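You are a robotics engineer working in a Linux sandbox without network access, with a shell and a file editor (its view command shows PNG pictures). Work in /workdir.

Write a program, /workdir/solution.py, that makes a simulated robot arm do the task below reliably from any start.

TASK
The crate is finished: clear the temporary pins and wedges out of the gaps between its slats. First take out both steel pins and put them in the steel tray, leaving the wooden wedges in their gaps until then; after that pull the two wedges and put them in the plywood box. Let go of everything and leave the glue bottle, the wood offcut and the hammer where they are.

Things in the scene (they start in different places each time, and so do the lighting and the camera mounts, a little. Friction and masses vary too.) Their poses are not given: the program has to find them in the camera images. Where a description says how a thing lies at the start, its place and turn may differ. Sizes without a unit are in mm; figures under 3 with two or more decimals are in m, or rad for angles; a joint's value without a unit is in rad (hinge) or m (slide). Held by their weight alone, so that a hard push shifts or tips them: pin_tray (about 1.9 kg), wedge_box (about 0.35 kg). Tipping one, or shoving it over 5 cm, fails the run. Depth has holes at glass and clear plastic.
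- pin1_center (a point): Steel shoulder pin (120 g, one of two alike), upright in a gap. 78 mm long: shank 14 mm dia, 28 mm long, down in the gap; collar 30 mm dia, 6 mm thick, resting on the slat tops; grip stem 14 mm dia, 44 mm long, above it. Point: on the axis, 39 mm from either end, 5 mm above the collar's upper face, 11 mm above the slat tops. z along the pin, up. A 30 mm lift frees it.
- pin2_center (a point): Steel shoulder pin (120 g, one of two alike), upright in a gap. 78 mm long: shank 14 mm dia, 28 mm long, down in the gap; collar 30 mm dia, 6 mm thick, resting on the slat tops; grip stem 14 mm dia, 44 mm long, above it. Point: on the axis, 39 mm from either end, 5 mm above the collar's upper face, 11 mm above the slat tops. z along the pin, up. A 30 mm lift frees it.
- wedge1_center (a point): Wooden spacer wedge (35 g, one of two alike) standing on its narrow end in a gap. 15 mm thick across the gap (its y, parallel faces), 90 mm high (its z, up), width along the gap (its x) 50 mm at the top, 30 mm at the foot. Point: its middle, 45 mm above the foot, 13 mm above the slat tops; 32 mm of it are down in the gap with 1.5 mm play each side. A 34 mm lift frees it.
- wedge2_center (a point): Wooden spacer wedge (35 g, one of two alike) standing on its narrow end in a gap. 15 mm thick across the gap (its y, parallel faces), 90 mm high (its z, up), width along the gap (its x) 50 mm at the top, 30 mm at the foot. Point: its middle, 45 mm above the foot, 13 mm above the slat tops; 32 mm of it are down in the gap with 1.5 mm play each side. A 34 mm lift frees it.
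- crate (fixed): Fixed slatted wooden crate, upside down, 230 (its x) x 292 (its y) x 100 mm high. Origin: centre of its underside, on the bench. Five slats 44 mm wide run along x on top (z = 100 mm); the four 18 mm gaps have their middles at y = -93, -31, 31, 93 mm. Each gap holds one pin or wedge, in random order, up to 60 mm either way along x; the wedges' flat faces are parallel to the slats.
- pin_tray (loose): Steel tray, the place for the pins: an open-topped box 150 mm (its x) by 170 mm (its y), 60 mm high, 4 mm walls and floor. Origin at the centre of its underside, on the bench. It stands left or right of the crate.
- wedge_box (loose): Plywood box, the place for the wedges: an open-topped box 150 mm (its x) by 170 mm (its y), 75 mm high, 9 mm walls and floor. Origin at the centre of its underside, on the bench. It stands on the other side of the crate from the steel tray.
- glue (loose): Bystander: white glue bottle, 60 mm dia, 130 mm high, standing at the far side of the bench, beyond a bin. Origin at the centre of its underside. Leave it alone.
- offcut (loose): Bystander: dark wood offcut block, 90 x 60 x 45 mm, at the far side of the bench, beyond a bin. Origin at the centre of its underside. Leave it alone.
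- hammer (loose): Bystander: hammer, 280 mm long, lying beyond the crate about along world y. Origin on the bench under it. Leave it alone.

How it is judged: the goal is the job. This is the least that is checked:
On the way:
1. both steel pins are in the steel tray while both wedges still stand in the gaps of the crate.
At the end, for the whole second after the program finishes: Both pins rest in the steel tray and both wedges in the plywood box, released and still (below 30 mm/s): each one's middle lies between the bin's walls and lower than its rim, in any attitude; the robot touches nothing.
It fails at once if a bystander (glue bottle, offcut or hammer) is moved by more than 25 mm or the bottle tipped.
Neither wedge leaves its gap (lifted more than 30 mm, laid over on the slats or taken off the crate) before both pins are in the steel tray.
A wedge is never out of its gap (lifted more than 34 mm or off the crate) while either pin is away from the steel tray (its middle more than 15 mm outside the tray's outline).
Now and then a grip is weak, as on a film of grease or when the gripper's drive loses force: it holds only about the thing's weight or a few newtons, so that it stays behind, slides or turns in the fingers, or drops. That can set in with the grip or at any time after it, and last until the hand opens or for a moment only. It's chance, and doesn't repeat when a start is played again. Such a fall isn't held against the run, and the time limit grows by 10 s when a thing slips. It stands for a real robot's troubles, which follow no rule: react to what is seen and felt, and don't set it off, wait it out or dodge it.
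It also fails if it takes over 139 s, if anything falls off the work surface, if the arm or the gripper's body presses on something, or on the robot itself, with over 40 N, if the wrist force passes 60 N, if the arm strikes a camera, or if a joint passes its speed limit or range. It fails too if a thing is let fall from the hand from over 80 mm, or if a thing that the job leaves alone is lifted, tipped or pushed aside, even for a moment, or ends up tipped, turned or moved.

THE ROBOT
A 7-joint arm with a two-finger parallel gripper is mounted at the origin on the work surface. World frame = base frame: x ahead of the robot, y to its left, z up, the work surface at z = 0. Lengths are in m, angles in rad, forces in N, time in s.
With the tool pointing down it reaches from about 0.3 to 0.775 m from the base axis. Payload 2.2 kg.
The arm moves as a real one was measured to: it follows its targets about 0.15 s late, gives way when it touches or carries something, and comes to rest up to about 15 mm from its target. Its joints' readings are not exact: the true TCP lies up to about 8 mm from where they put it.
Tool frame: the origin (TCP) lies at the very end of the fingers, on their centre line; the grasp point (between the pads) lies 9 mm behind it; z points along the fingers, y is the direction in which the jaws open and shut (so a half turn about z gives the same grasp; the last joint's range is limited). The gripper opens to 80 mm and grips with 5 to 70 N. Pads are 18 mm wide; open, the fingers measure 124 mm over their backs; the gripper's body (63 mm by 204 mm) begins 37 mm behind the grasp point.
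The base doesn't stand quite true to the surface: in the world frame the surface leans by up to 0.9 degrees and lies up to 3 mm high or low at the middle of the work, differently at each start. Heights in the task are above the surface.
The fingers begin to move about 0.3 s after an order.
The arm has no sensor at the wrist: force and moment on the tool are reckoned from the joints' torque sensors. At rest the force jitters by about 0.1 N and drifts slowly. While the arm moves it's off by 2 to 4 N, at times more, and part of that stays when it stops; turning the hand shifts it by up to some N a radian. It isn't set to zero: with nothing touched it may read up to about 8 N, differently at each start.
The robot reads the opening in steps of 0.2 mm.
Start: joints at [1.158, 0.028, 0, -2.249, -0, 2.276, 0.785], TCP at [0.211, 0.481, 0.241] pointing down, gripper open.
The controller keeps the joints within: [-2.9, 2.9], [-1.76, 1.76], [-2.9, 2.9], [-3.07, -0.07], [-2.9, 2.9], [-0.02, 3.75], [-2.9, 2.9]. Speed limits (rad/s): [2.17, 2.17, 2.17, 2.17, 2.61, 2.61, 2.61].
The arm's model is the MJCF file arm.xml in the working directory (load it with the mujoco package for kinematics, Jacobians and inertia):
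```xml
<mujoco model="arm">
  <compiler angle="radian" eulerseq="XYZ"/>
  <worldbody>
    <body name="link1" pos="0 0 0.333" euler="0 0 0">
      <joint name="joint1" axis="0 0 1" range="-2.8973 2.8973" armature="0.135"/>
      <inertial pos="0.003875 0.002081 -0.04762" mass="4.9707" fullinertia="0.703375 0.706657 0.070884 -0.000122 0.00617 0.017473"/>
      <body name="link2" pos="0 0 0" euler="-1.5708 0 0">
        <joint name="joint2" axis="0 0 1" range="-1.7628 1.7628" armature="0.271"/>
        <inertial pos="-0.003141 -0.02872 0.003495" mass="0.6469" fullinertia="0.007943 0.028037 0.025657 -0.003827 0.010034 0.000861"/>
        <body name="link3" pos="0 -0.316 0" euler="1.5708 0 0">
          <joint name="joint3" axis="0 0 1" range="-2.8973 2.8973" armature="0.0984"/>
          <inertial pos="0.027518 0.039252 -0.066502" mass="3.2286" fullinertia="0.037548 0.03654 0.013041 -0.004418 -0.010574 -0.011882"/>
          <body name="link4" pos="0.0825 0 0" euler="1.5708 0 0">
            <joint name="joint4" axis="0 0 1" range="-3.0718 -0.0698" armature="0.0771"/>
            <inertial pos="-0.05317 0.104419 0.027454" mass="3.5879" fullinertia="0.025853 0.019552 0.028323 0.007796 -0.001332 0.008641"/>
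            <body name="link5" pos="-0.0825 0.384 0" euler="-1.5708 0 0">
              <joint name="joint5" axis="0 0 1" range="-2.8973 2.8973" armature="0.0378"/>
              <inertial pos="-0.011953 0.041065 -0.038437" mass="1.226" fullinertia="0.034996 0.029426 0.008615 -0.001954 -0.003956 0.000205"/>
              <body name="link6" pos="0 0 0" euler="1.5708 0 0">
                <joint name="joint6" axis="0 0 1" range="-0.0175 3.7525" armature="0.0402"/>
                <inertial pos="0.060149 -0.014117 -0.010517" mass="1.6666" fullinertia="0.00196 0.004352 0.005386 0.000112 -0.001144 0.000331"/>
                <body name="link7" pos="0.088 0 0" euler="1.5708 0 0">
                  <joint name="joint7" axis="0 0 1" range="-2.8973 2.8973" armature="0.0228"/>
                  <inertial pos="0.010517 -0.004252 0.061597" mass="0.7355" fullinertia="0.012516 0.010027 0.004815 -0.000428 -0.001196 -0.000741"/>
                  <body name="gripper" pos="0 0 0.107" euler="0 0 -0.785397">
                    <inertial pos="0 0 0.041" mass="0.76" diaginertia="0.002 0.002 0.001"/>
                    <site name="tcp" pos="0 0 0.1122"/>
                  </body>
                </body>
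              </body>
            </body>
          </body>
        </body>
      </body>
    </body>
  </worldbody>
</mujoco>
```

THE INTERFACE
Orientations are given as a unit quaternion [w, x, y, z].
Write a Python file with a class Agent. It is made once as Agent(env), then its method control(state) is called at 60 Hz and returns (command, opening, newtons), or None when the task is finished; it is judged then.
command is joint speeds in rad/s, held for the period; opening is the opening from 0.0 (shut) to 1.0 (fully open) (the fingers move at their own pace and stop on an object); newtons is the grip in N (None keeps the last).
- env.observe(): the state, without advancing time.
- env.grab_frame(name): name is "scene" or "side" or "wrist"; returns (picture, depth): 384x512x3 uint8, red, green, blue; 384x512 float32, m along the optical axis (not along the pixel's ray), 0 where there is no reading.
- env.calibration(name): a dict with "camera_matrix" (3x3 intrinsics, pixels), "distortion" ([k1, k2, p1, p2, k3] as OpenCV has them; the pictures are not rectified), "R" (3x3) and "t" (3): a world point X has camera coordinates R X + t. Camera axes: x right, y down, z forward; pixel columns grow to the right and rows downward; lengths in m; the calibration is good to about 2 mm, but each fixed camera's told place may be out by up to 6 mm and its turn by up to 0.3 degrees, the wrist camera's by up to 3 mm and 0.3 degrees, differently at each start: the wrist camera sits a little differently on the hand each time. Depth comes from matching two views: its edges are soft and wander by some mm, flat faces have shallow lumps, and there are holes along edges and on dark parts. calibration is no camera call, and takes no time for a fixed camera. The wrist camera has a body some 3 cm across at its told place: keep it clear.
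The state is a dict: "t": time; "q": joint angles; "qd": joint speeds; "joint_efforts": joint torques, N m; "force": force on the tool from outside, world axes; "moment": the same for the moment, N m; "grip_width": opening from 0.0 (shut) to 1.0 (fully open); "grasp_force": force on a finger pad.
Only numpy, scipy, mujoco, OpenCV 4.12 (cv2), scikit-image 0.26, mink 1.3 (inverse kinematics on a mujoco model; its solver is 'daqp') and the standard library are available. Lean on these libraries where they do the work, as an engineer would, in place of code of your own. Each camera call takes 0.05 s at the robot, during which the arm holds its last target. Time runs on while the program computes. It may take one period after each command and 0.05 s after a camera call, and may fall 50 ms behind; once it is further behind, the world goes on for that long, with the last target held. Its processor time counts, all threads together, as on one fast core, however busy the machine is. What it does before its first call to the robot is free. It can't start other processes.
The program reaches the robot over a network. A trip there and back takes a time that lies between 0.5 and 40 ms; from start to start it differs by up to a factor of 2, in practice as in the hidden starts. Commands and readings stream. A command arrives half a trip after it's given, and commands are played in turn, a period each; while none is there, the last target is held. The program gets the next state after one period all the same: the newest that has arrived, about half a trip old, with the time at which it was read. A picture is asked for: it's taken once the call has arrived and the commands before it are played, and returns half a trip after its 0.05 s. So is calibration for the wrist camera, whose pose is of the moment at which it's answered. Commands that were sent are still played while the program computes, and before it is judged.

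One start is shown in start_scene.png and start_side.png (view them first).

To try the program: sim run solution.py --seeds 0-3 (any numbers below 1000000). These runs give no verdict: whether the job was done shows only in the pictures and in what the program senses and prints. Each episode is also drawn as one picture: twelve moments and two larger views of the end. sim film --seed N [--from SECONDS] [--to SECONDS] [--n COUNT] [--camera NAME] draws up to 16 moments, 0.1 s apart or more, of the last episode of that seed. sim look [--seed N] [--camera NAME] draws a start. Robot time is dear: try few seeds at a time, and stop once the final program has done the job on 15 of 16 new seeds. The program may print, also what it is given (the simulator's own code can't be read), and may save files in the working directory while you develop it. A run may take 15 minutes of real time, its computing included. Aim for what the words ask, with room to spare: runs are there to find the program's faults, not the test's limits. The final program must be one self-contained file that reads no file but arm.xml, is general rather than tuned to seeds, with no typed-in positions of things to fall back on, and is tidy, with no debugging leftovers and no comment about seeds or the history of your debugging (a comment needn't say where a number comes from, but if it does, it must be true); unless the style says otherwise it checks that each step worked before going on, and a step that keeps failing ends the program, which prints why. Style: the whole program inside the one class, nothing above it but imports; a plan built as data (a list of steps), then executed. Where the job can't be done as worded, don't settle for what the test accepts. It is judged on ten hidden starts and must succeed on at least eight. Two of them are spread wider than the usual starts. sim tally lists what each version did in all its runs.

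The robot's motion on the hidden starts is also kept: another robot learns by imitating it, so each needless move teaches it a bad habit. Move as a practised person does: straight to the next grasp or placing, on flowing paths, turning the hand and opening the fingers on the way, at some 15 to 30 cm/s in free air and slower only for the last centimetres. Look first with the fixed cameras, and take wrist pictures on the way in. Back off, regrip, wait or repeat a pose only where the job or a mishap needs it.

View /workdir/start_scene.png

View /workdir/start_side.png

```bash
cd /workdir; ls -la; sim --help; sim run --help; sim look --help; nproc
```

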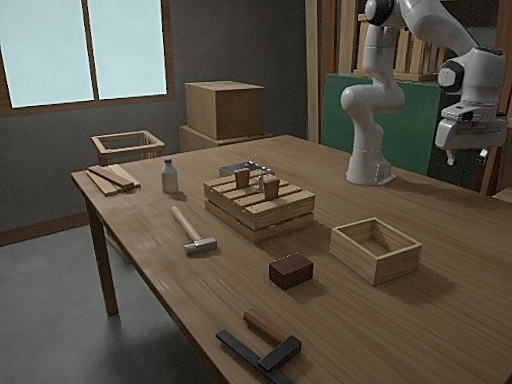

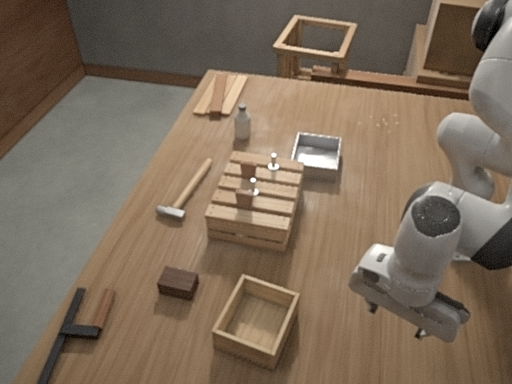

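```text
total 596
drwxr-xr-x  3 agent agent   4096 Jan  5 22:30 .
drwxr-xr-x 23 root  root    4096 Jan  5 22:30 ..
-rw-r--r--  1 agent agent   2543 Jan  1  1970 arm.xml
drwxr-xr-x  2 agent agent   4096 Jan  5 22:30 pics
-rw-r--r--  1 agent agent 303373 Jan  1  1970 start_scene.png
-rw-r--r--  1 agent agent 284564 Jan  1  1970 start_side.png
usage: sim [-h] {run,look,film,tally} ...

positional arguments:
  {run,look,film,tally}

options:
  -h, --help            show this help message and exit
usage: sim run [-h] [--seeds SEEDS] [--film] program

positional arguments:
  program

options:
  -h, --help     show this help message and exit
  --seeds SEEDS
  --film
usage: sim look [-h] [--seed SEED] [--camera CAMERA]

options:
  -h, --help       show this help message and exit
  --seed SEED
  --camera CAMERA
4
```

```bash
cd /workdir; mkdir -p data; cat > probe.py <<'E'
import numpy as np, pickle, time, os
class Agent:
    def __init__(s, env):
        s.env=env
        d={}
        for n in ("scene","side","wrist"):
            d[n]=(env.grab_frame(n), env.calibration(n))
        for n in ("scene","side"):
            d[n+'2']=(env.grab_frame(n), env.calibration(n))
        d['state']=env.observe()
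        k="%.5f"%d['scene'][1]['t'][0]
        print(k, d['state'], [d[n][1] for n in ("scene","side","wrist")])
        pickle.dump(d,open('data/start_%s.pkl'%k,'wb'))
    def control(s,st): return None
E
time sim run probe.py --seeds 0-7 > log; head -70 log; ls data pics; which python python3; python3 -c "import matplotlib, cv2, mujoco"
```

```text
seed 0: ran (1.56 s)
  peaks (forces smoothed over 0.04 s; joint_speed as a share of its limit): {'wrist_N': 0.04, 'joint_speed': 0.0}
  printed:
    0.44188 {'t': 0.2583, 'q': array([ 1.15792404e+00,  3.06071997e-02,  9.51045434e-05, -2.24855307e+00,
           -1.50031628e-05,  2.27634040e+00,  7.85399633e-01]), 'qd': array([-5.53344457e-04, -1.40908905e-04,  5.95025264e-04, -1.19546466e-03,
           -3.54213404e-04,  3.50854041e-05,  1.00811074e-05]), 'joint_efforts': array([  0.31949897, -31.04218083,   0.39500165,  21.49090738,
             0.58995914,   2.16503718,  -0.14684885]), 'force': array([ 1.19035332,  1.26606851, -2.13731706]), 'moment': array([ 0.13392017, -0.29134694, -0.08563692]), 'grasp_force': 0.0, 'grip_width': 1.0013043478260868} [{'camera_matrix': array([[366.38634428,   0.        , 258.639509  ],
           [  0.        , 366.38634428, 186.72489037],
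           [  0.        ,   0.        ,   1.        ]]), 'distortion': array([-0.07047204,  0.        ,  0.        ,  0.        ,  0.        ]), 'R': array([[-0.81511904,  0.57912301,  0.01405316],
           [ 0.21890557,  0.33038994, -0.9181083 ],
           [-0.53634066, -0.74529124, -0.39608038]]), 't': array([ 0.44188353, -0.04830385,  1.51013603])}, {'camera_matrix': array([[456.55374586,   0.        , 260.73137216],
           [  0.        , 456.55374586, 186.83596861],
           [  0.        ,   0.        ,   1.        ]]), 'distortion': array([-0.04273236,  0.        ,  0.        ,  0.        ,  0.        ]), 'R': array([[-0.97685286, -0.21343612,  0.01426599],
           [-0.15093453,  0.64046517, -0.75300938],
           [ 0.15158253, -0.7377326 , -0.65785511]]), 't': array([0.5555519 , 0.15363475, 1.30281044])}, {'camera_matrix': array([[410.35953402,   0.        , 247.43854291],
           [  0.        , 410.35953402, 186.53606001],
           [  0.        ,   0.        ,   1.        ]]), 'distortion': array([-0.04057362,  0.        ,  0.        ,  0.        ,  0.        ]), 'R': array([[ 9.15601766e-01, -4.02085830e-01,  6.25413959e-04],
           [-3.75586577e-01, -8.54702124e-01,  3.58355970e-01],
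           [-1.43555315e-01, -3.28346256e-01, -9.33584815e-01]]), 't': array([0.02350973, 0.44362295, 0.52565701])}]
seed 1: ran (1.56 s)
  peaks (forces smoothed over 0.04 s; joint_speed as a share of its limit): {'wrist_N': 0.06, 'joint_speed': 0.0}
  printed:
    0.43278 {'t': 0.2583, 'q': array([ 1.15789844e+00,  3.06113165e-02,  8.37631926e-05, -2.24854728e+00,
           -9.16889616e-06,  2.27635967e+00,  7.85391689e-01]), 'qd': array([ 1.83434286e-04,  1.32334319e-03,  6.27493414e-04, -1.95389888e-04,
            4.00239404e-06,  3.85483557e-04, -3.87063927e-04]), 'joint_efforts': array([  0.12721432, -30.24763298,   0.14310648,  22.35056583,
             0.42062697,   2.77005563,  -0.2020142 ]), 'force': array([-0.34604803, -2.02241818, -0.67761855]), 'moment': array([-0.09104032,  0.0464043 , -0.10141323]), 'grasp_force': 0.0, 'grip_width': 1.0013043478260868} [{'camera_matrix': array([[366.38634428,   0.        , 258.639509  ],
           [  0.        , 366.38634428, 186.72489037],
           [  0.        ,   0.        ,   1.        ]]), 'distortion': array([-0.07047204,  0.        ,  0.        ,  0.        ,  0.        ]), 'R': array([[-0.80448739,  0.59373732,  0.01661457],
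           [ 0.20490099,  0.30366939, -0.93048401],
           [-0.55750841, -0.7451583 , -0.36595556]]), 't': array([ 0.43277627, -0.05097849,  1.49035965])}, {'camera_matrix': array([[456.55374586,   0.        , 260.73137216],
           [  0.        , 456.55374586, 186.83596861],
           [  0.        ,   0.        ,   1.        ]]), 'distortion': array([-0.04273236,  0.        ,  0.        ,  0.        ,  0.        ]), 'R': array([[-0.9831721 , -0.18264221, -0.00380029],
           [-0.1172213 ,  0.64669038, -0.75369139],
           [ 0.14011348, -0.74056287, -0.6572175 ]]), 't': array([0.56050505, 0.12586099, 1.32800452])}, {'camera_matrix': array([[410.35953402,   0.        , 247.43854291],
           [  0.        , 410.35953402, 186.53606001],
           [  0.        ,   0.        ,   1.        ]]), 'distortion': array([-0.04057362,  0.        ,  0.        ,  0.        ,  0.        ]), 'R': array([[ 9.15601777e-01, -4.02085805e-01,  6.25364664e-04],
           [-3.75585581e-01, -8.54699951e-01,  3.58362197e-01],
           [-1.43557854e-01, -3.28351943e-01, -9.33582425e-01]]), 't': array([0.02350964, 0.44362469, 0.5256516 ])}]
seed 2: ran (1.56 s)
  peaks (forces smoothed over 0.04 s; joint_speed as a share of its limit): {'wrist_N': 0.04, 'joint_speed': 0.0}
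  printed:
    0.46372 {'t': 0.2583, 'q': array([ 1.15788499e+00,  3.05786761e-02,  1.03802386e-04, -2.24856046e+00,
            1.28357352e-06,  2.27634828e+00,  7.85400507e-01]), 'qd': array([-1.55547393e-04, -2.29140525e-05,  3.17884838e-04, -4.87733816e-04,
           -1.07167799e-03,  1.50709095e-05, -2.52439387e-04]), 'joint_efforts': array([ 2.17412703e-02, -3.12596729e+01,  5.90745940e-02,  2.22078176e+01,
            3.25762513e-01,  2.60985991e+00, -1.41925759e-01]), 'force': array([-0.09839026, -0.33918454, -2.21086548]), 'moment': array([ 0.10257943,  0.15045653, -0.0290115 ]), 'grasp_force': 0.0, 'grip_width': 1.0013043478260868} [{'camera_matrix': array([[366.38634428,   0.        , 258.639509  ],
           [  0.        , 366.38634428, 186.72489037],
           [  0.        ,   0.        ,   1.        ]]), 'distortion': array([-0.07047204,  0.        ,  0.        ,  0.        ,  0.        ]), 'R': array([[-0.81169134,  0.5837305 , -0.02039287],
           [ 0.24221241,  0.30462102, -0.92116187],
           [-0.53149818, -0.75263852, -0.38864501]]), 't': array([ 0.46372216, -0.06992819,  1.51484414])}, {'camera_matrix': array([[456.55374586,   0.        , 260.73137216],
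           [  0.        , 456.55374586, 186.83596861],
           [  0.        ,   0.        ,   1.        ]]), 'distortion': array([-0.04273236,  0.        ,  0.        ,  0.        ,  0.        ]), 'R': array([[-0.97612872, -0.21717751, -0.00257992],
           [-0.14239921,  0.64890814, -0.7474227 ],
           [ 0.16399753, -0.72921338, -0.66434378]]), 't': array([0.57189775, 0.15127042, 1.33183318])}, {'camera_matrix': array([[410.35953402,   0.        , 247.43854291],
           [  0.        , 410.35953402, 186.53606001],
           [  0.        ,   0.        ,   1.        ]]), 'distortion': array([-0.04057362,  0.        ,  0.        ,  0.        ,  0.        ]), 'R': array([[ 9.15601802e-01, -4.02085749e-01,  6.25435011e-04],
           [-3.75586821e-01, -8.54702867e-01,  3.58353945e-01],
           [-1.43554453e-01, -3.28344422e-01, -9.33585593e-01]]), 't': array([0.02350946, 0.44362723, 0.5256532 ])}]
seed 3: ran (1.56 s)
  peaks (forces smoothed over 0.04 s; joint_speed as a share of its limit): {'wrist_N': 0.04, 'joint_speed': 0.0}
  printed:
    0.46106 {'t': 0.2583, 'q': array([ 1.15791008e+00,  3.05753422e-02,  1.28696374e-04, -2.24856106e+00,
           -1.93898380e-05,  2.27634943e+00,  7.85396829e-01]), 'qd': array([ 2.81740185e-04,  7.58285001e-05, -6.89643254e-04, -2.80832746e-04,
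            6.67323321e-04,  1.65392169e-04, -7.24296322e-04]), 'joint_efforts': array([  0.54048164, -29.40626355,   0.59840901,  20.27459357,
             0.47326027,   2.07416459,  -0.07615586]), 'force': array([0.65678384, 0.61931472, 1.31109081]), 'moment': array([ 0.08226253, -0.06655034, -0.01147447]), 'grasp_force': 0.0, 'grip_width': 1.0013043478260868} [{'camera_matrix': array([[366.38634428,   0.        , 258.639509  ],
           [  0.        , 366.38634428, 186.72489037],
           [  0.        ,   0.        ,   1.        ]]), 'distortion': array([-0.07047204,  0.        ,  0.        ,  0.        ,  0.        ]), 'R': array([[-0.81085944,  0.5849948 , -0.01697211],
           [ 0.24289157,  0.31000346, -0.91918526],
           [-0.53245718, -0.74945243, -0.39345954]]), 't': array([ 0.46106498, -0.06933901,  1.50341981])}, {'camera_matrix': array([[456.55374586,   0.        , 260.73137216],
           [  0.        , 456.55374586, 186.83596861],
           [  0.        ,   0.        ,   1.        ]]), 'distortion': array([-0.04273236,  0.        ,  0.        ,  0.        ,  0.        ]), 'R': array([[-0.97844461, -0.20637456, -0.00746229],
data:
start_0.42116.pkl
start_0.43278.pkl
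start_0.44181.pkl
start_0.44188.pkl
start_0.45984.pkl
start_0.46106.pkl
start_0.46372.pkl
start_0.47305.pkl

pics:
/bin/python
/bin/python3

real	0m8.830s
user	0m0.030s
sys	0m0.004s
Traceback (most recent call last):
  File "<string>", line 1, in <module>
    import matplotlib, cv2, mujoco
ModuleNotFoundError: No module named 'matplotlib'
```

```bash
cd /workdir; grep -oE "^    0\.[0-9]{5} \{" log | awk '{print $1}' | nl -v0 | while read i k; do mv data/start_$k.pkl data/s$i.pkl; done
cat > ut.py <<'E'
import numpy as np, cv2, pickle
def cloud(fr):
    (rgb,d),c=fr
    v,u=np.mgrid[:384,:512]
    n=cv2.undistortPoints(np.stack([u,v],-1).reshape(-1,1,2).astype(np.float32),c['camera_matrix'],c['distortion']).reshape(384,512,2)
    P=np.dstack([n*d[...,None],d])
    X=(P-c['t'])@c['R']
    return X[d>0],rgb[d>0]
def top(X,C,x0=.2,x1=.9,y0=-.5,y1=.5,r=.002,z0=-.01,z1=.18):
    m=(X[:,0]>x0)&(X[:,0]<x1)&(X[:,1]>y0)&(X[:,1]<y1)&(X[:,2]<z1)
    X=X[m];C=C[m];o=np.argsort(X[:,2]);X=X[o];C=C[o]
    i=((x1-X[:,0])/r).astype(int);j=((y1-X[:,1])/r).astype(int)
    a=np.zeros((int((x1-x0)/r)+1,int((y1-y0)/r)+1,3),np.uint8);b=a.copy()
    a[i,j]=C[:,::-1]
    b[i,j]=cv2.applyColorMap(np.clip((X[:,2]-z0)/(z1-z0)*255,0,255).astype(np.uint8)[:,None],cv2.COLORMAP_TURBO)[:,0]
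    return np.hstack([a,b])
def dep(d,a,b):
    o=cv2.applyColorMap(np.clip((d-a)/(b-a)*255,0,255).astype(np.uint8),cv2.COLORMAP_TURBO);o[d==0]=0;return o
E
python -c "
from ut import *
d=pickle.load(open('data/s0.pkl','rb'))
cv2.imwrite('pics/a.png',np.vstack([np.hstack([d[n][0][0][...,::-1] for n in ('scene','side','wrist')]),np.hstack([dep(d[n][0][1],*r) for n,r in (('scene',(.6,1.8)),('side',(.8,1.8)),('wrist',(0,.6)))])]))
cv2.imwrite('pics/b.png',np.vstack([top(*cloud(d[n]),r=.003) for n in ('scene','side')]).repeat(2,0).repeat(2,1))
ims=[pickle.load(open('data/s%d.pkl'%i,'rb'))['side'][0][0][...,::-1] for i in range(8)]
cv2.imwrite('pics/c.png',np.vstack([np.hstack(ims[:4]),np.hstack(ims[4:])]))
for n in ('scene','side','wrist'): c=d[n][1];print(-c['R'].T@c['t'])
"
```

View /workdir/pics/a.png

View /workdir/pics/b.png

View /workdir/pics/c.png

```text
[1.18070902 0.88554534 0.54757723]
[0.36839796 0.98130286 0.96482342]
[0.22055414 0.56121592 0.33175577]
```

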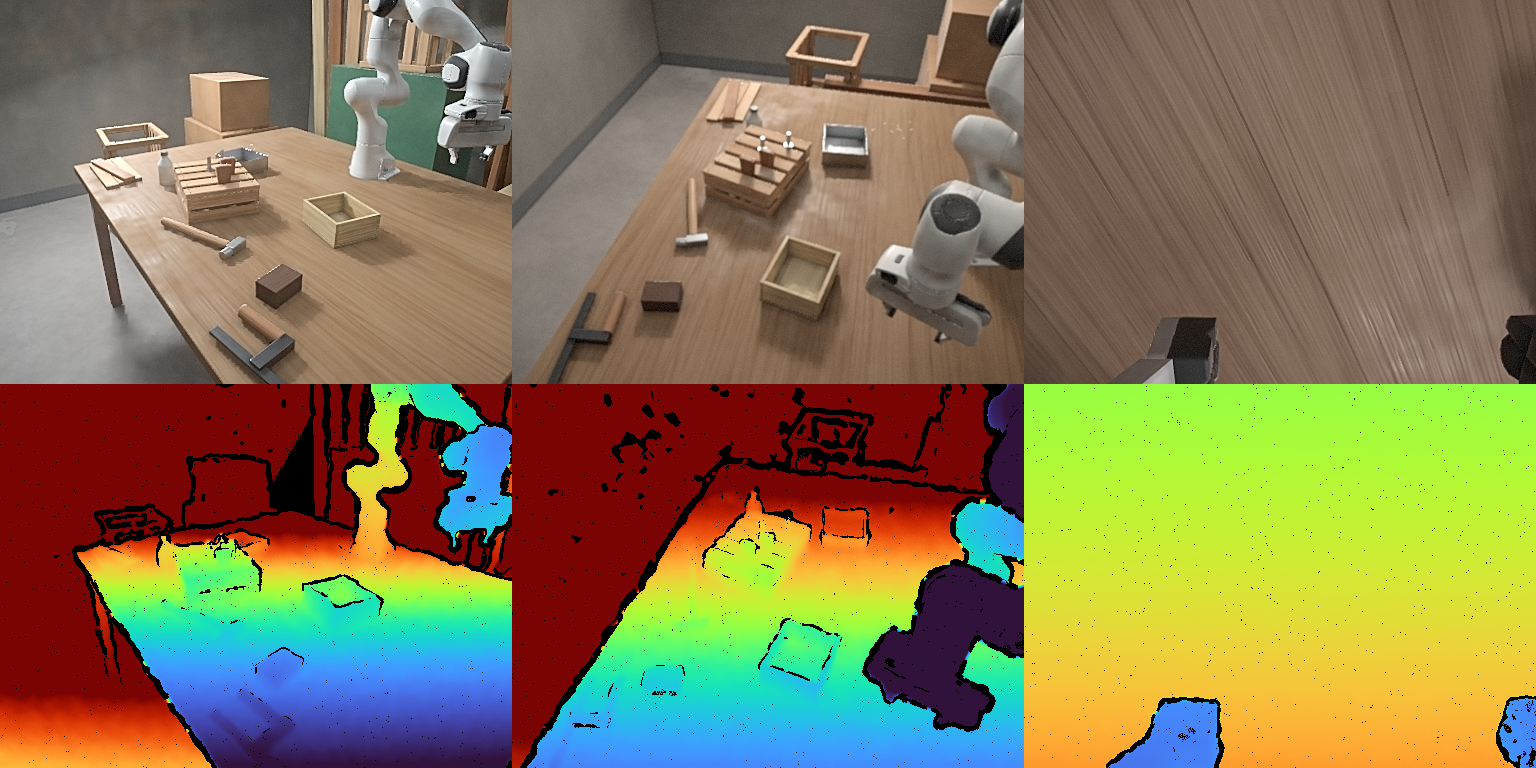

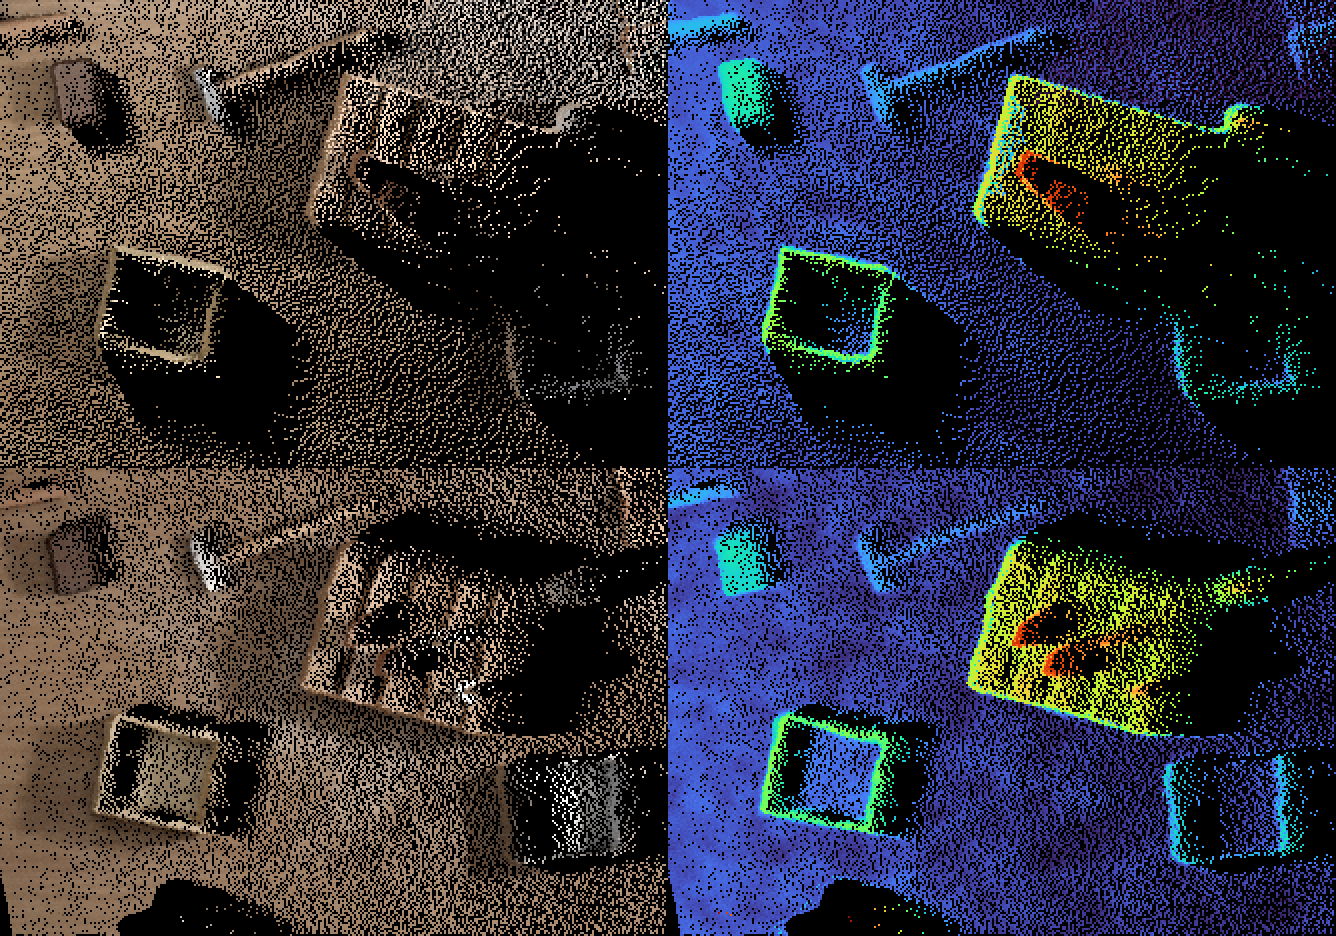

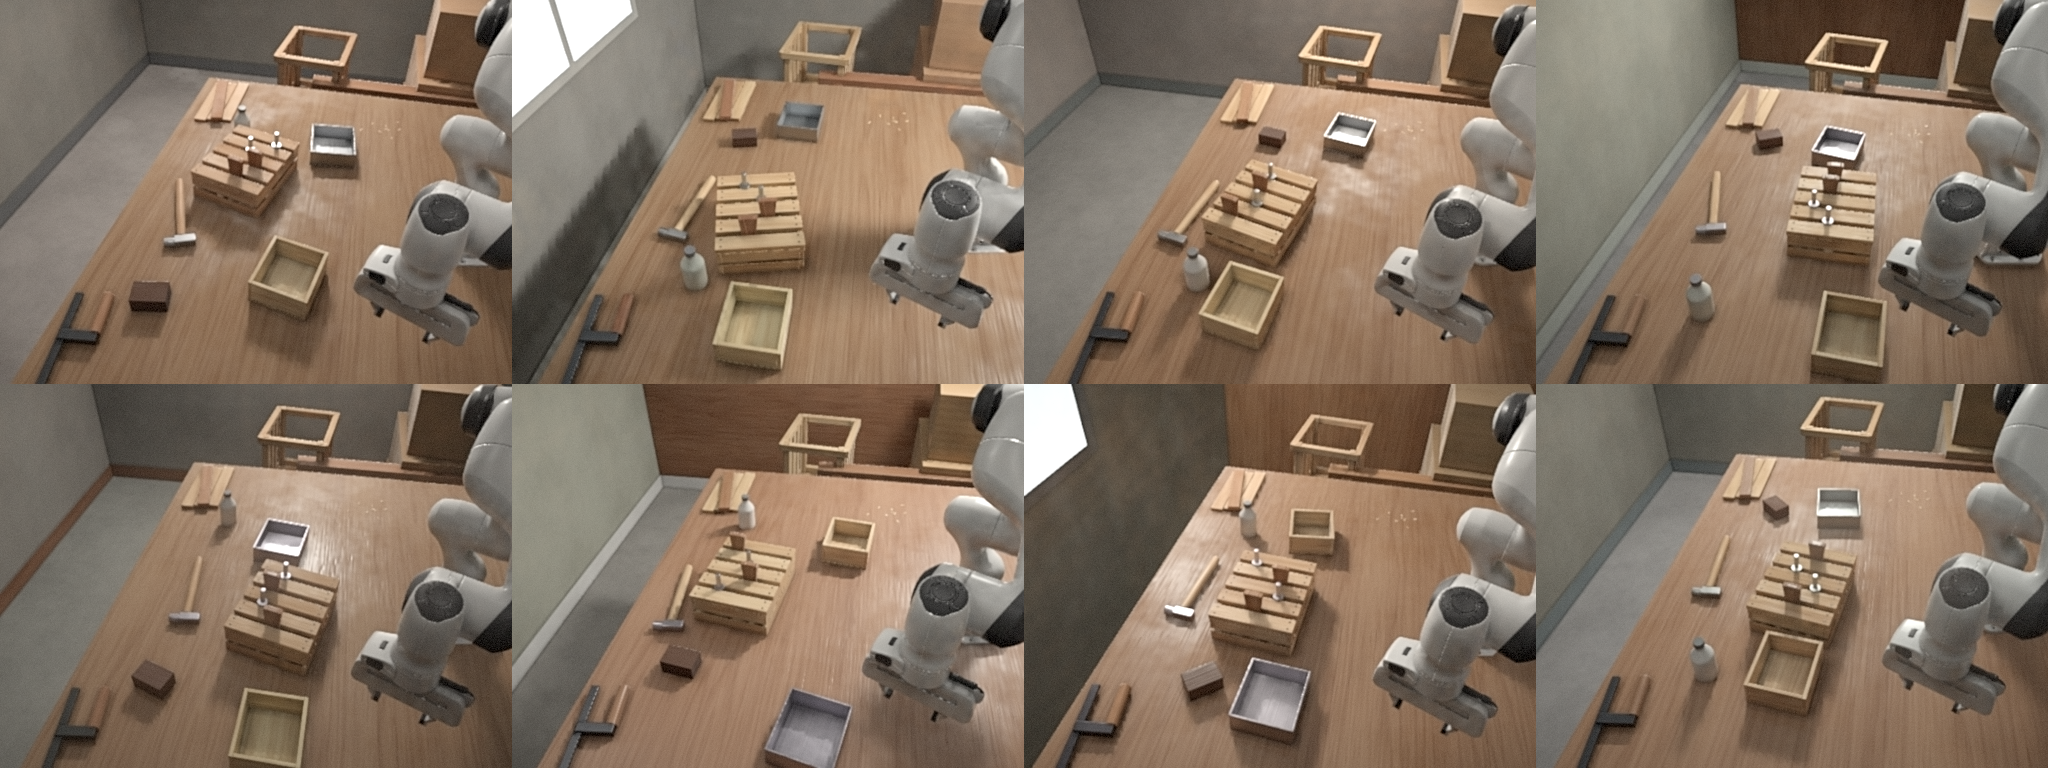

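```bash
cd /workdir; python -c "
from ut import *
D=[pickle.load(open('data/s%d.pkl'%i,'rb')) for i in range(8)]
ims=[d['wrist'][0][0][290:,:,::-1] for d in D]
ds=[dep(d['wrist'][0][1][290:],.08,.14) for d in D]
cv2.imwrite('pics/a.png',cv2.resize(np.hstack([np.vstack(ims),np.vstack(ds)]),None,fx=1.6,fy=1.6))
import mujoco
m=mujoco.MjModel.from_xml_path('arm.xml');dd=mujoco.MjData(m)
np.set_printoptions(precision=4,suppress=True)
for d in D:
  dd.qpos[:]=d['state']['q'];mujoco.mj_kinematics(m,dd);p=dd.site_xpos[0];R=dd.site_xmat[0].reshape(3,3);c=d['wrist'][1]
  X,C=cloud(d['wrist']);X=(X-p)@R;X=X[X[:,2]<.01]
  o=[]
  for s in (-1,1):
    Y=X[(X[:,1]*s>0)&(X[:,2]>-.016)&(X[:,2]<-.003)]
    o+=[np.percentile(Y[:,0],70),s*np.percentile(s*Y[:,1],5),np.percentile(X[X[:,1]*s>0][:,2],98)]
  print(R.T@(-c['R'].T@c['t']-p),np.array(o)*1000)
print(R.T@c['R'].T)
"
```

View /workdir/pics/a.png

```text
[ 0.0775 -0.0231 -0.0923] [  7.228  -38.0839   0.5273   3.3074  42.0165   4.4689]
[ 0.0775 -0.0231 -0.0923] [  7.7121 -41.3362   0.8783   5.6758  38.694    3.2189]
[ 0.0775 -0.0231 -0.0923] [  6.7639 -39.309    2.6418   3.2393  40.6115   5.2384]
[ 0.0775 -0.0231 -0.0923] [ 10.0795 -38.8859   0.6168   5.7783  40.1559   3.4051]
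[ 0.0775 -0.0231 -0.0923] [  9.0423 -39.5519   2.0917   5.8698  40.7653   4.5759]
[ 0.0775 -0.0231 -0.0923] [ 10.9033 -38.5401   0.693    6.8011  41.2954   5.0352]
[ 0.0775 -0.0231 -0.0923] [  9.0711 -38.5897  -0.6347   4.2713  41.4225   3.9522]
[ 0.0775 -0.0231 -0.0923] [  8.9957 -39.7701   0.8588   5.758   39.5547   4.3609]
[[-0.001  -0.9346 -0.3558]
 [ 1.     -0.0012  0.0002]
 [-0.0006 -0.3558  0.9346]]
```

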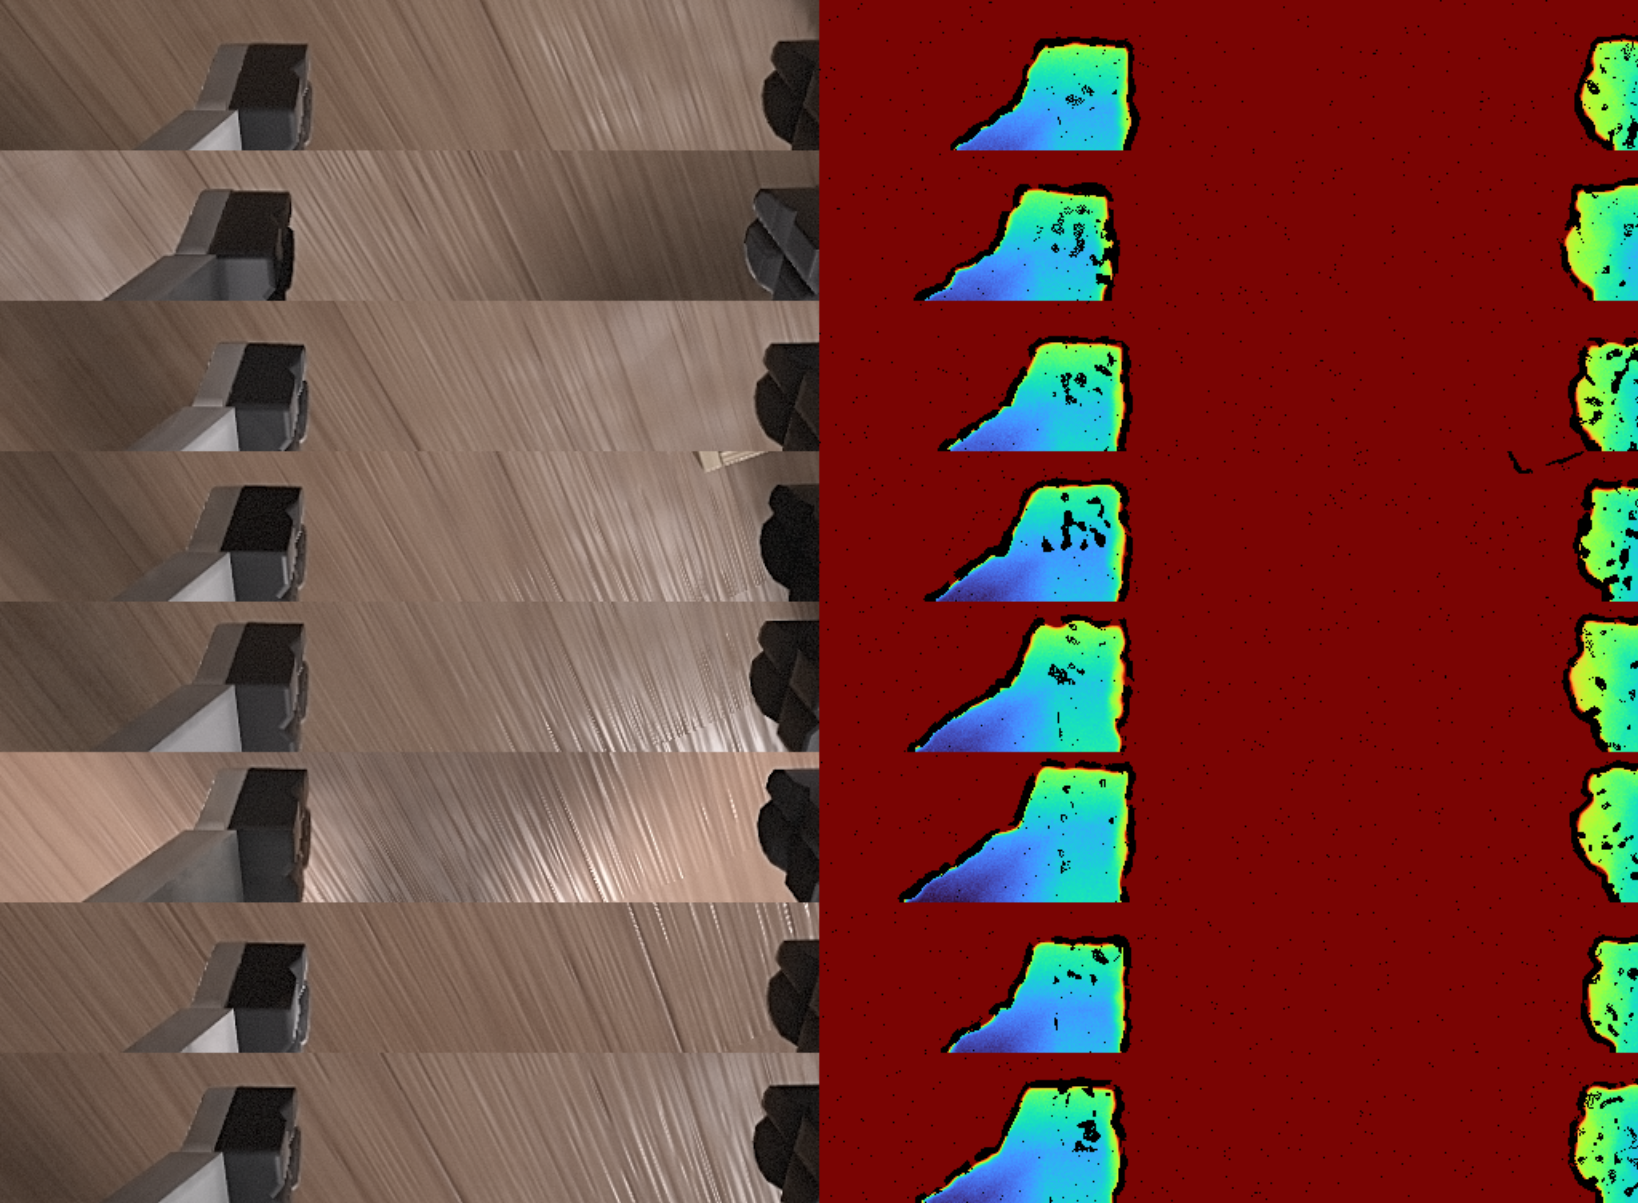

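```bash
cd /workdir; mkdir -p parts; cat > parts/0head.py <<'E'
from types import SimpleNamespace

import cv2
import mink
import mujoco
import numpy as np
from scipy import ndimage
from scipy.optimize import least_squares
from scipy.spatial.transform import Rotation


class Agent:
    DT = 1 / 60
    LAG = 0.15
    CRATE = np.array([0.230, 0.292, 0.100])
    GAPS = (-0.093, -0.031, 0.031, 0.093)
    BIN_SIZE = {"pin": np.array([0.150, 0.170, 0.060]), "wedge": np.array([0.150, 0.170, 0.075])}
    BIN_WALL = {"pin": 0.004, "wedge": 0.009}
    AREA = np.array([[0.12, -0.72], [0.92, 0.72]])
    CELL = 0.005

E
cat > parts/3fixed.py <<'E'
    # ---------------------------------------------------------------- geometry

    @staticmethod
    def turn(yaw):
        c, s = np.cos(yaw), np.sin(yaw)
        return np.array([[c, -s, 0], [s, c, 0], [0, 0, 1]])

    @staticmethod
    def box_distance(points, half):
        """Signed distance to a box that is centred on the origin."""
        d = np.abs(points) - half
        return np.linalg.norm(np.maximum(d, 0), axis=-1) + np.minimum(d.max(axis=-1), 0)

    def to_local(self, box, points):
        return (points - box.origin) @ self.turn(box.yaw)

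    def to_world(self, box, points):
        return np.asarray(points) @ self.turn(box.yaw).T + box.origin

    def shell_distance(self, box, points):
        """Signed distance to the crate, taken as solid, or to a bin's walls and floor."""
        p = self.to_local(box, points) - [0, 0, box.size[2] / 2]
        d = self.box_distance(p, box.size / 2)
        if box.wall:
            hollow = box.size / 2 + [-box.wall, -box.wall, 0.5]
            d = np.maximum(d, -self.box_distance(p - [0, 0, 0.5 + box.wall], hollow))
        return d

    # ---------------------------------------------------------------- fixed cameras

    @staticmethod
    def pixel_rays(calibration):
        v, u = np.mgrid[:384, :512].astype(np.float32)
        rays = cv2.undistortPoints(np.dstack([u, v]).reshape(-1, 1, 2),
                                   calibration["camera_matrix"], calibration["distortion"])
        return np.dstack([rays.reshape(384, 512, 2), np.ones_like(u)])

    @staticmethod
    def warmth(picture):
        """How much redder than blue each pixel is: near 0 on steel, about 0.25 on wood."""
        red, blue = picture[..., 0].astype(np.float32), picture[..., 2].astype(np.float32)
        return (red - blue) / (red + blue + 10)

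    def fixed_view(self, name):
        """A fixed camera's points over the work area, with z measured from the bench."""
        picture, depth = self.env.grab_frame(name)
        cal = self.env.calibration(name)
        points = (self.pixel_rays(cal) * depth[..., None] - cal["t"]) @ cal["R"]
        keep = (depth > 0) & (points[..., 2] < 0.18) & (points[..., 2] > -0.03)
        keep &= ((points[..., :2] > self.AREA[0]) & (points[..., :2] < self.AREA[1])).all(axis=-1)
        points, warmth = points[keep], self.warmth(picture)
        design, plane = np.c_[points[:, :2], np.ones(len(points))], np.zeros(3)
        for band in (0.025, 0.012, 0.006):
            on = np.flatnonzero(np.abs(points[:, 2] - design @ plane) < band)[::7]
            plane = np.linalg.lstsq(design[on], points[on, 2], rcond=None)[0]
        points[:, 2] -= design @ plane
        return SimpleNamespace(points=points, warmth=warmth[keep], image=warmth, plane=plane, cal=cal)

    def cells(self, points):
        return tuple(((points[:, :2] - self.AREA[0]) / self.CELL).astype(int).T)

    def raster(self, points):
        grid = np.zeros(np.ceil(np.ptp(self.AREA, axis=0) / self.CELL).astype(int) + 1, np.float32)
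        grid[self.cells(points)] = 1
        return grid

    def match_outline(self, grid, size, weight):
        """Best place and turn for a rectangle; weight scores a cell by its distance to the outline."""
        n = int((np.hypot(*size[:2]) / 2 + 0.025) / self.CELL)
        offsets = np.moveaxis(np.mgrid[-n:n + 1, -n:n + 1], 0, -1) * self.CELL
        best = (-np.inf,)
        for yaw in np.radians(np.arange(-90, 90, 7.5)):
            kernel = weight(self.box_distance(offsets @ self.turn(yaw)[:2, :2], size[:2] / 2))
            score = cv2.filter2D(grid, -1, kernel.astype(np.float32), borderType=cv2.BORDER_CONSTANT)
            _, peak, _, (j, i) = cv2.minMaxLoc(score)
            best = max(best, (peak, i, j, yaw))
        return np.r_[self.AREA[0] + (np.array(best[1:3]) + 0.5) * self.CELL, 0], best[3]

    def fit_shell(self, points, origin, yaw, size, wall):
        """Slide and turn a crate or bin model onto the points about it."""
        def model(x):
            return SimpleNamespace(origin=np.r_[x[:2], origin[2]], yaw=x[2], size=size, wall=wall)

        start = np.r_[origin[:2], yaw]
        points = points[self.box_distance(self.to_local(model(start), points)[:, :2], size[:2] / 2) < 0.025]
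        points = points[::len(points) // 800 + 1]
        if len(points) < 50:
            raise RuntimeError("the crate and both bins are not all in sight")
        fit = least_squares(lambda x: self.shell_distance(model(x), points), start,
                            loss="cauchy", f_scale=0.004, x_scale=[1, 1, 10], max_nfev=15)
        box = model(fit.x)
        box.misfit = fit.cost / len(points)
        return box

    def find_crate(self, points):
        top = self.raster(points[np.abs(points[:, 2] - self.CRATE[2]) < 0.012])
        origin, yaw = self.match_outline(top, self.CRATE, lambda d: 2.0 * (d < 0) - (d < 0.02))
        return self.fit_shell(points[(points[:, 2] > 0.03) & (points[:, 2] < 0.11)], origin, yaw, self.CRATE, 0)

    def find_bins(self, points, warmth):
        """One bin stands on each side of the crate; the greyer one is the steel tray."""
        outside = self.box_distance(self.to_local(self.crate, points)[:, :2], self.CRATE[:2] / 2) > 0.012
        size, found = self.BIN_SIZE["pin"], []
        for side in (-1, 1):
            keep = outside & (side * (points[:, 1] - self.crate.origin[1]) > 0.05)
            keep &= (points[:, 2] > 0.025) & (points[:, 2] < 0.085)
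            walls = points[keep]
            origin, yaw = self.match_outline(self.raster(walls), size,
                                             lambda d: 1.4 * (np.abs(d + 0.003) < 0.008) - 0.4 * (d < 0.02))
            on = np.abs(self.box_distance(((walls - origin) @ self.turn(yaw))[:, :2], size[:2] / 2)) < 0.012
            found.append((np.median(warmth[keep][on]), walls, origin, yaw))
        found.sort(key=lambda entry: entry[0])
        return {kind: min((self.fit_shell(walls, origin, yaw + quarter, self.BIN_SIZE[kind], self.BIN_WALL[kind])
                           for quarter in (0, np.pi / 2)), key=lambda box: box.misfit)
                for kind, (_, walls, origin, yaw) in zip(("pin", "wedge"), found)}

    def gap_profiles(self, view, xs):
        """For each gap and each place along it: how grey it looks, and how much stands up there."""
        local = self.to_local(self.crate, view.points)
        over = self.box_distance(local[:, :2], self.CRATE[:2] / 2) < -0.01
        wood = np.median(view.warmth[over & (local[:, 2] > 0.09)])
        tall = local[over & (local[:, 2] > 0.125)]
        pin = np.array([[0, 0, z] for z in (0.106, 0.115, 0.125, 0.135, 0.145)]
                       + [[x, y, 0.106] for x in (-0.008, 0.008) for y in (-0.008, 0.008)])
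        grey, bulk = [], []
        for y in self.GAPS:
            spots = self.to_world(self.crate, (pin + np.outer(xs, [1, 0, 0])[:, None] + [0, y, 0]).reshape(-1, 3))
            spots[:, 2] += spots[:, :2] @ view.plane[:2] + view.plane[2]
            pixels = cv2.projectPoints(spots, cv2.Rodrigues(view.cal["R"])[0], view.cal["t"],
                                       view.cal["camera_matrix"], view.cal["distortion"])[0][:, 0]
            seen = ndimage.map_coordinates(view.image, pixels.T[::-1], order=1, mode="nearest")
            grey.append(np.clip(0.85 - seen / wood, 0, 0.6).reshape(len(xs), -1).mean(axis=1))
            near = tall[np.abs(tall[:, 1] - y) < 0.02, 0]
            bulk.append((np.abs(near - xs[:, None]) < 0.022).sum(axis=1))
        return ndimage.gaussian_filter1d(np.array([grey, bulk], float), 2, axis=-1)

    def find_items(self, views):
        """Rough places of the four things: wedges show up by their bulk, pins by their colour."""
        xs = np.linspace(-0.07, 0.07, 71)
        grey, bulk = sum(share * self.gap_profiles(view, xs) for view, share in zip(views, (1, 0.4)))
        grey, bulk = grey / (grey.max() + 1e-6), bulk / (bulk.max() + 1e-6)
        order = np.argsort(bulk.max(axis=1) - 0.5 * grey.max(axis=1))
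        self.log('gaps', grey.max(1), bulk.max(1))  #DBG
        items = []
        for gap, kind in zip(order, ("pin", "pin", "wedge", "wedge")):
            x = xs[np.argmax(grey[gap] + 0.5 * bulk[gap] if kind == "pin" else bulk[gap])]
            items.append(SimpleNamespace(kind=kind, gap=gap, centre=self.to_world(self.crate, [x, self.GAPS[gap], 0.112])))
        return items
E
cat > t1.py <<'E'
from ut import *
import time
np.set_printoptions(precision=3,suppress=True)
exec(open('parts/0head.py').read()+open('parts/3fixed.py').read())
ims=[]
for i in range(8):
    d=pickle.load(open('data/s%d.pkl'%i,'rb'))
    a=Agent();a.log=print;a.env=SimpleNamespace(grab_frame=lambda n:d[n][0],calibration=lambda n:d[n][1])
    t=time.process_time()
    V=[a.fixed_view(n) for n in('side','scene')];P=np.vstack([v.points for v in V]);W=np.hstack([v.warmth for v in V])
    t1=time.process_time()
    a.crate=a.find_crate(P);B=a.find_bins(P,W);I=a.find_items(V)
    print(i,t1-t,time.process_time()-t1,[v.plane*1000 for v in V],[(b.origin,round(b.yaw,2)) for b in (a.crate,*B.values())])
    im=cv2.resize(d['side'][0][0][...,::-1],None,fx=2,fy=2);c=d['side'][1]
    def pr(X):
        X=np.array(X,float);X[:,2]+=X[:,:2]@V[0].plane[:2]+V[0].plane[2]
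        return (cv2.projectPoints(X,cv2.Rodrigues(c['R'])[0],c['t'],c['camera_matrix'],c['distortion'])[0]*2+1).astype(np.int32)
    for b,col in zip((a.crate,*B.values()),((0,255,0),(255,0,0),(0,0,255))):
        cv2.polylines(im,[pr(a.to_world(b,np.array([[.5,.5,1],[.5,-.5,1],[-.5,-.5,1],[-.5,.5,1]])*b.size))],True,col)
    for it in I: cv2.circle(im,tuple(map(int,pr([it.centre])[0,0])),4,(255,0,0) if it.kind=='pin' else (0,0,255),-1)
    ims.append(im[160:,300:760])
cv2.imwrite('pics/a.png',np.vstack([np.hstack(ims[:4]),np.hstack(ims[4:])]))
E
OMP_NUM_THREADS=1 python t1.py
```

View /workdir/pics/a.png

```text
gaps [1.    0.768 0.157 0.218] [0.02  0.087 0.877 1.   ]
0 0.08381090999999996 0.34300879900000003 [array([-2.928,  8.399,  5.138]), array([-4.363, 10.384,  9.215])] [(array([ 0.643, -0.128,  0.   ]), np.float64(-0.27)), (array([ 0.389, -0.342,  0.   ]), np.float64(0.11)), (array([0.441, 0.265, 0.   ]), np.float64(-0.23))]
gaps [1.    0.441 0.079 0.134] [0.031 0.136 0.82  1.   ]
1 0.06567353999999992 0.3022649399999999 [array([-14.075,  -2.235,   4.78 ]), array([-12.125,   0.098,   0.215])] [(array([0.589, 0.11 , 0.   ]), np.float64(0.26)), (array([ 0.551, -0.447,  0.   ]), np.float64(-0.0)), (array([0.533, 0.434, 0.   ]), np.float64(0.02))]
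gaps [1.    0.24  0.781 0.033] [0.047 0.822 0.092 1.   ]
2 0.058082100000000025 0.32010392 [array([  9.178,   9.683, -10.056]), array([  2.45 ,  14.909, -11.917])] [(array([0.64 , 0.059, 0.   ]), np.float64(-0.24)), (array([ 0.425, -0.419,  0.   ]), np.float64(-0.15)), (array([0.599, 0.384, 0.   ]), np.float64(-0.14))]
gaps [0.548 0.509 0.999 1.   ] [0.678 1.    0.15  0.092]
3 0.06748314 0.3050195199999999 [array([13.363, -2.497, -2.755]), array([15.381,  1.253, -9.624])] [(array([0.439, 0.021, 0.   ]), np.float64(0.05)), (array([ 0.477, -0.337,  0.   ]), np.float64(-0.13)), (array([0.348, 0.41 , 0.   ]), np.float64(-0.01))]
gaps [1.    0.149 0.718 0.013] [0.048 0.637 0.131 1.   ]
4 0.061239800000000066 0.32276608000000007 [array([-11.165,  -1.477,   0.168]), array([-12.227,  -2.952,  12.992])] [(array([0.461, 0.097, 0.   ]), np.float64(-0.23)), (array([ 0.517, -0.245,  0.   ]), np.float64(-0.16)), (array([0.445, 0.459, 0.   ]), np.float64(-0.0))]
gaps [0.409 0.925 0.555 1.   ] [0.676 0.095 1.    0.095]
5 0.06829879000000005 0.33547848999999985 [array([ 1.025, 14.073,  2.384]), array([-2.669, 10.375,  4.13 ])] [(array([ 0.65 , -0.001,  0.   ]), np.float64(-0.12)), (array([0.396, 0.454, 0.   ]), np.float64(-0.18)), (array([ 0.359, -0.275,  0.   ]), np.float64(-0.08))]
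gaps [1.    0.31  0.581 0.021] [0.057 0.778 0.117 1.   ]
6 0.06487580999999976 0.3331786200000004 [array([-5.895,  0.792, 10.698]), array([-8.932,  0.95 ,  9.434])] [(array([0.601, 0.057, 0.   ]), np.float64(-0.06)), (array([0.513, 0.37 , 0.   ]), np.float64(-0.06)), (array([ 0.53 , -0.323,  0.   ]), np.float64(0.13))]
gaps [0.184 1.    0.987 0.222] [0.596 0.16  0.112 1.   ]
7 0.06318392000000017 0.3164625999999999 [array([ 7.714, 10.453, -0.298]), array([ 3.83 , 12.149, -1.338])] [(array([0.514, 0.065, 0.   ]), np.float64(-0.16)), (array([ 0.474, -0.395,  0.   ]), np.float64(0.12)), (array([0.524, 0.338, 0.   ]), np.float64(-0.08))]
```

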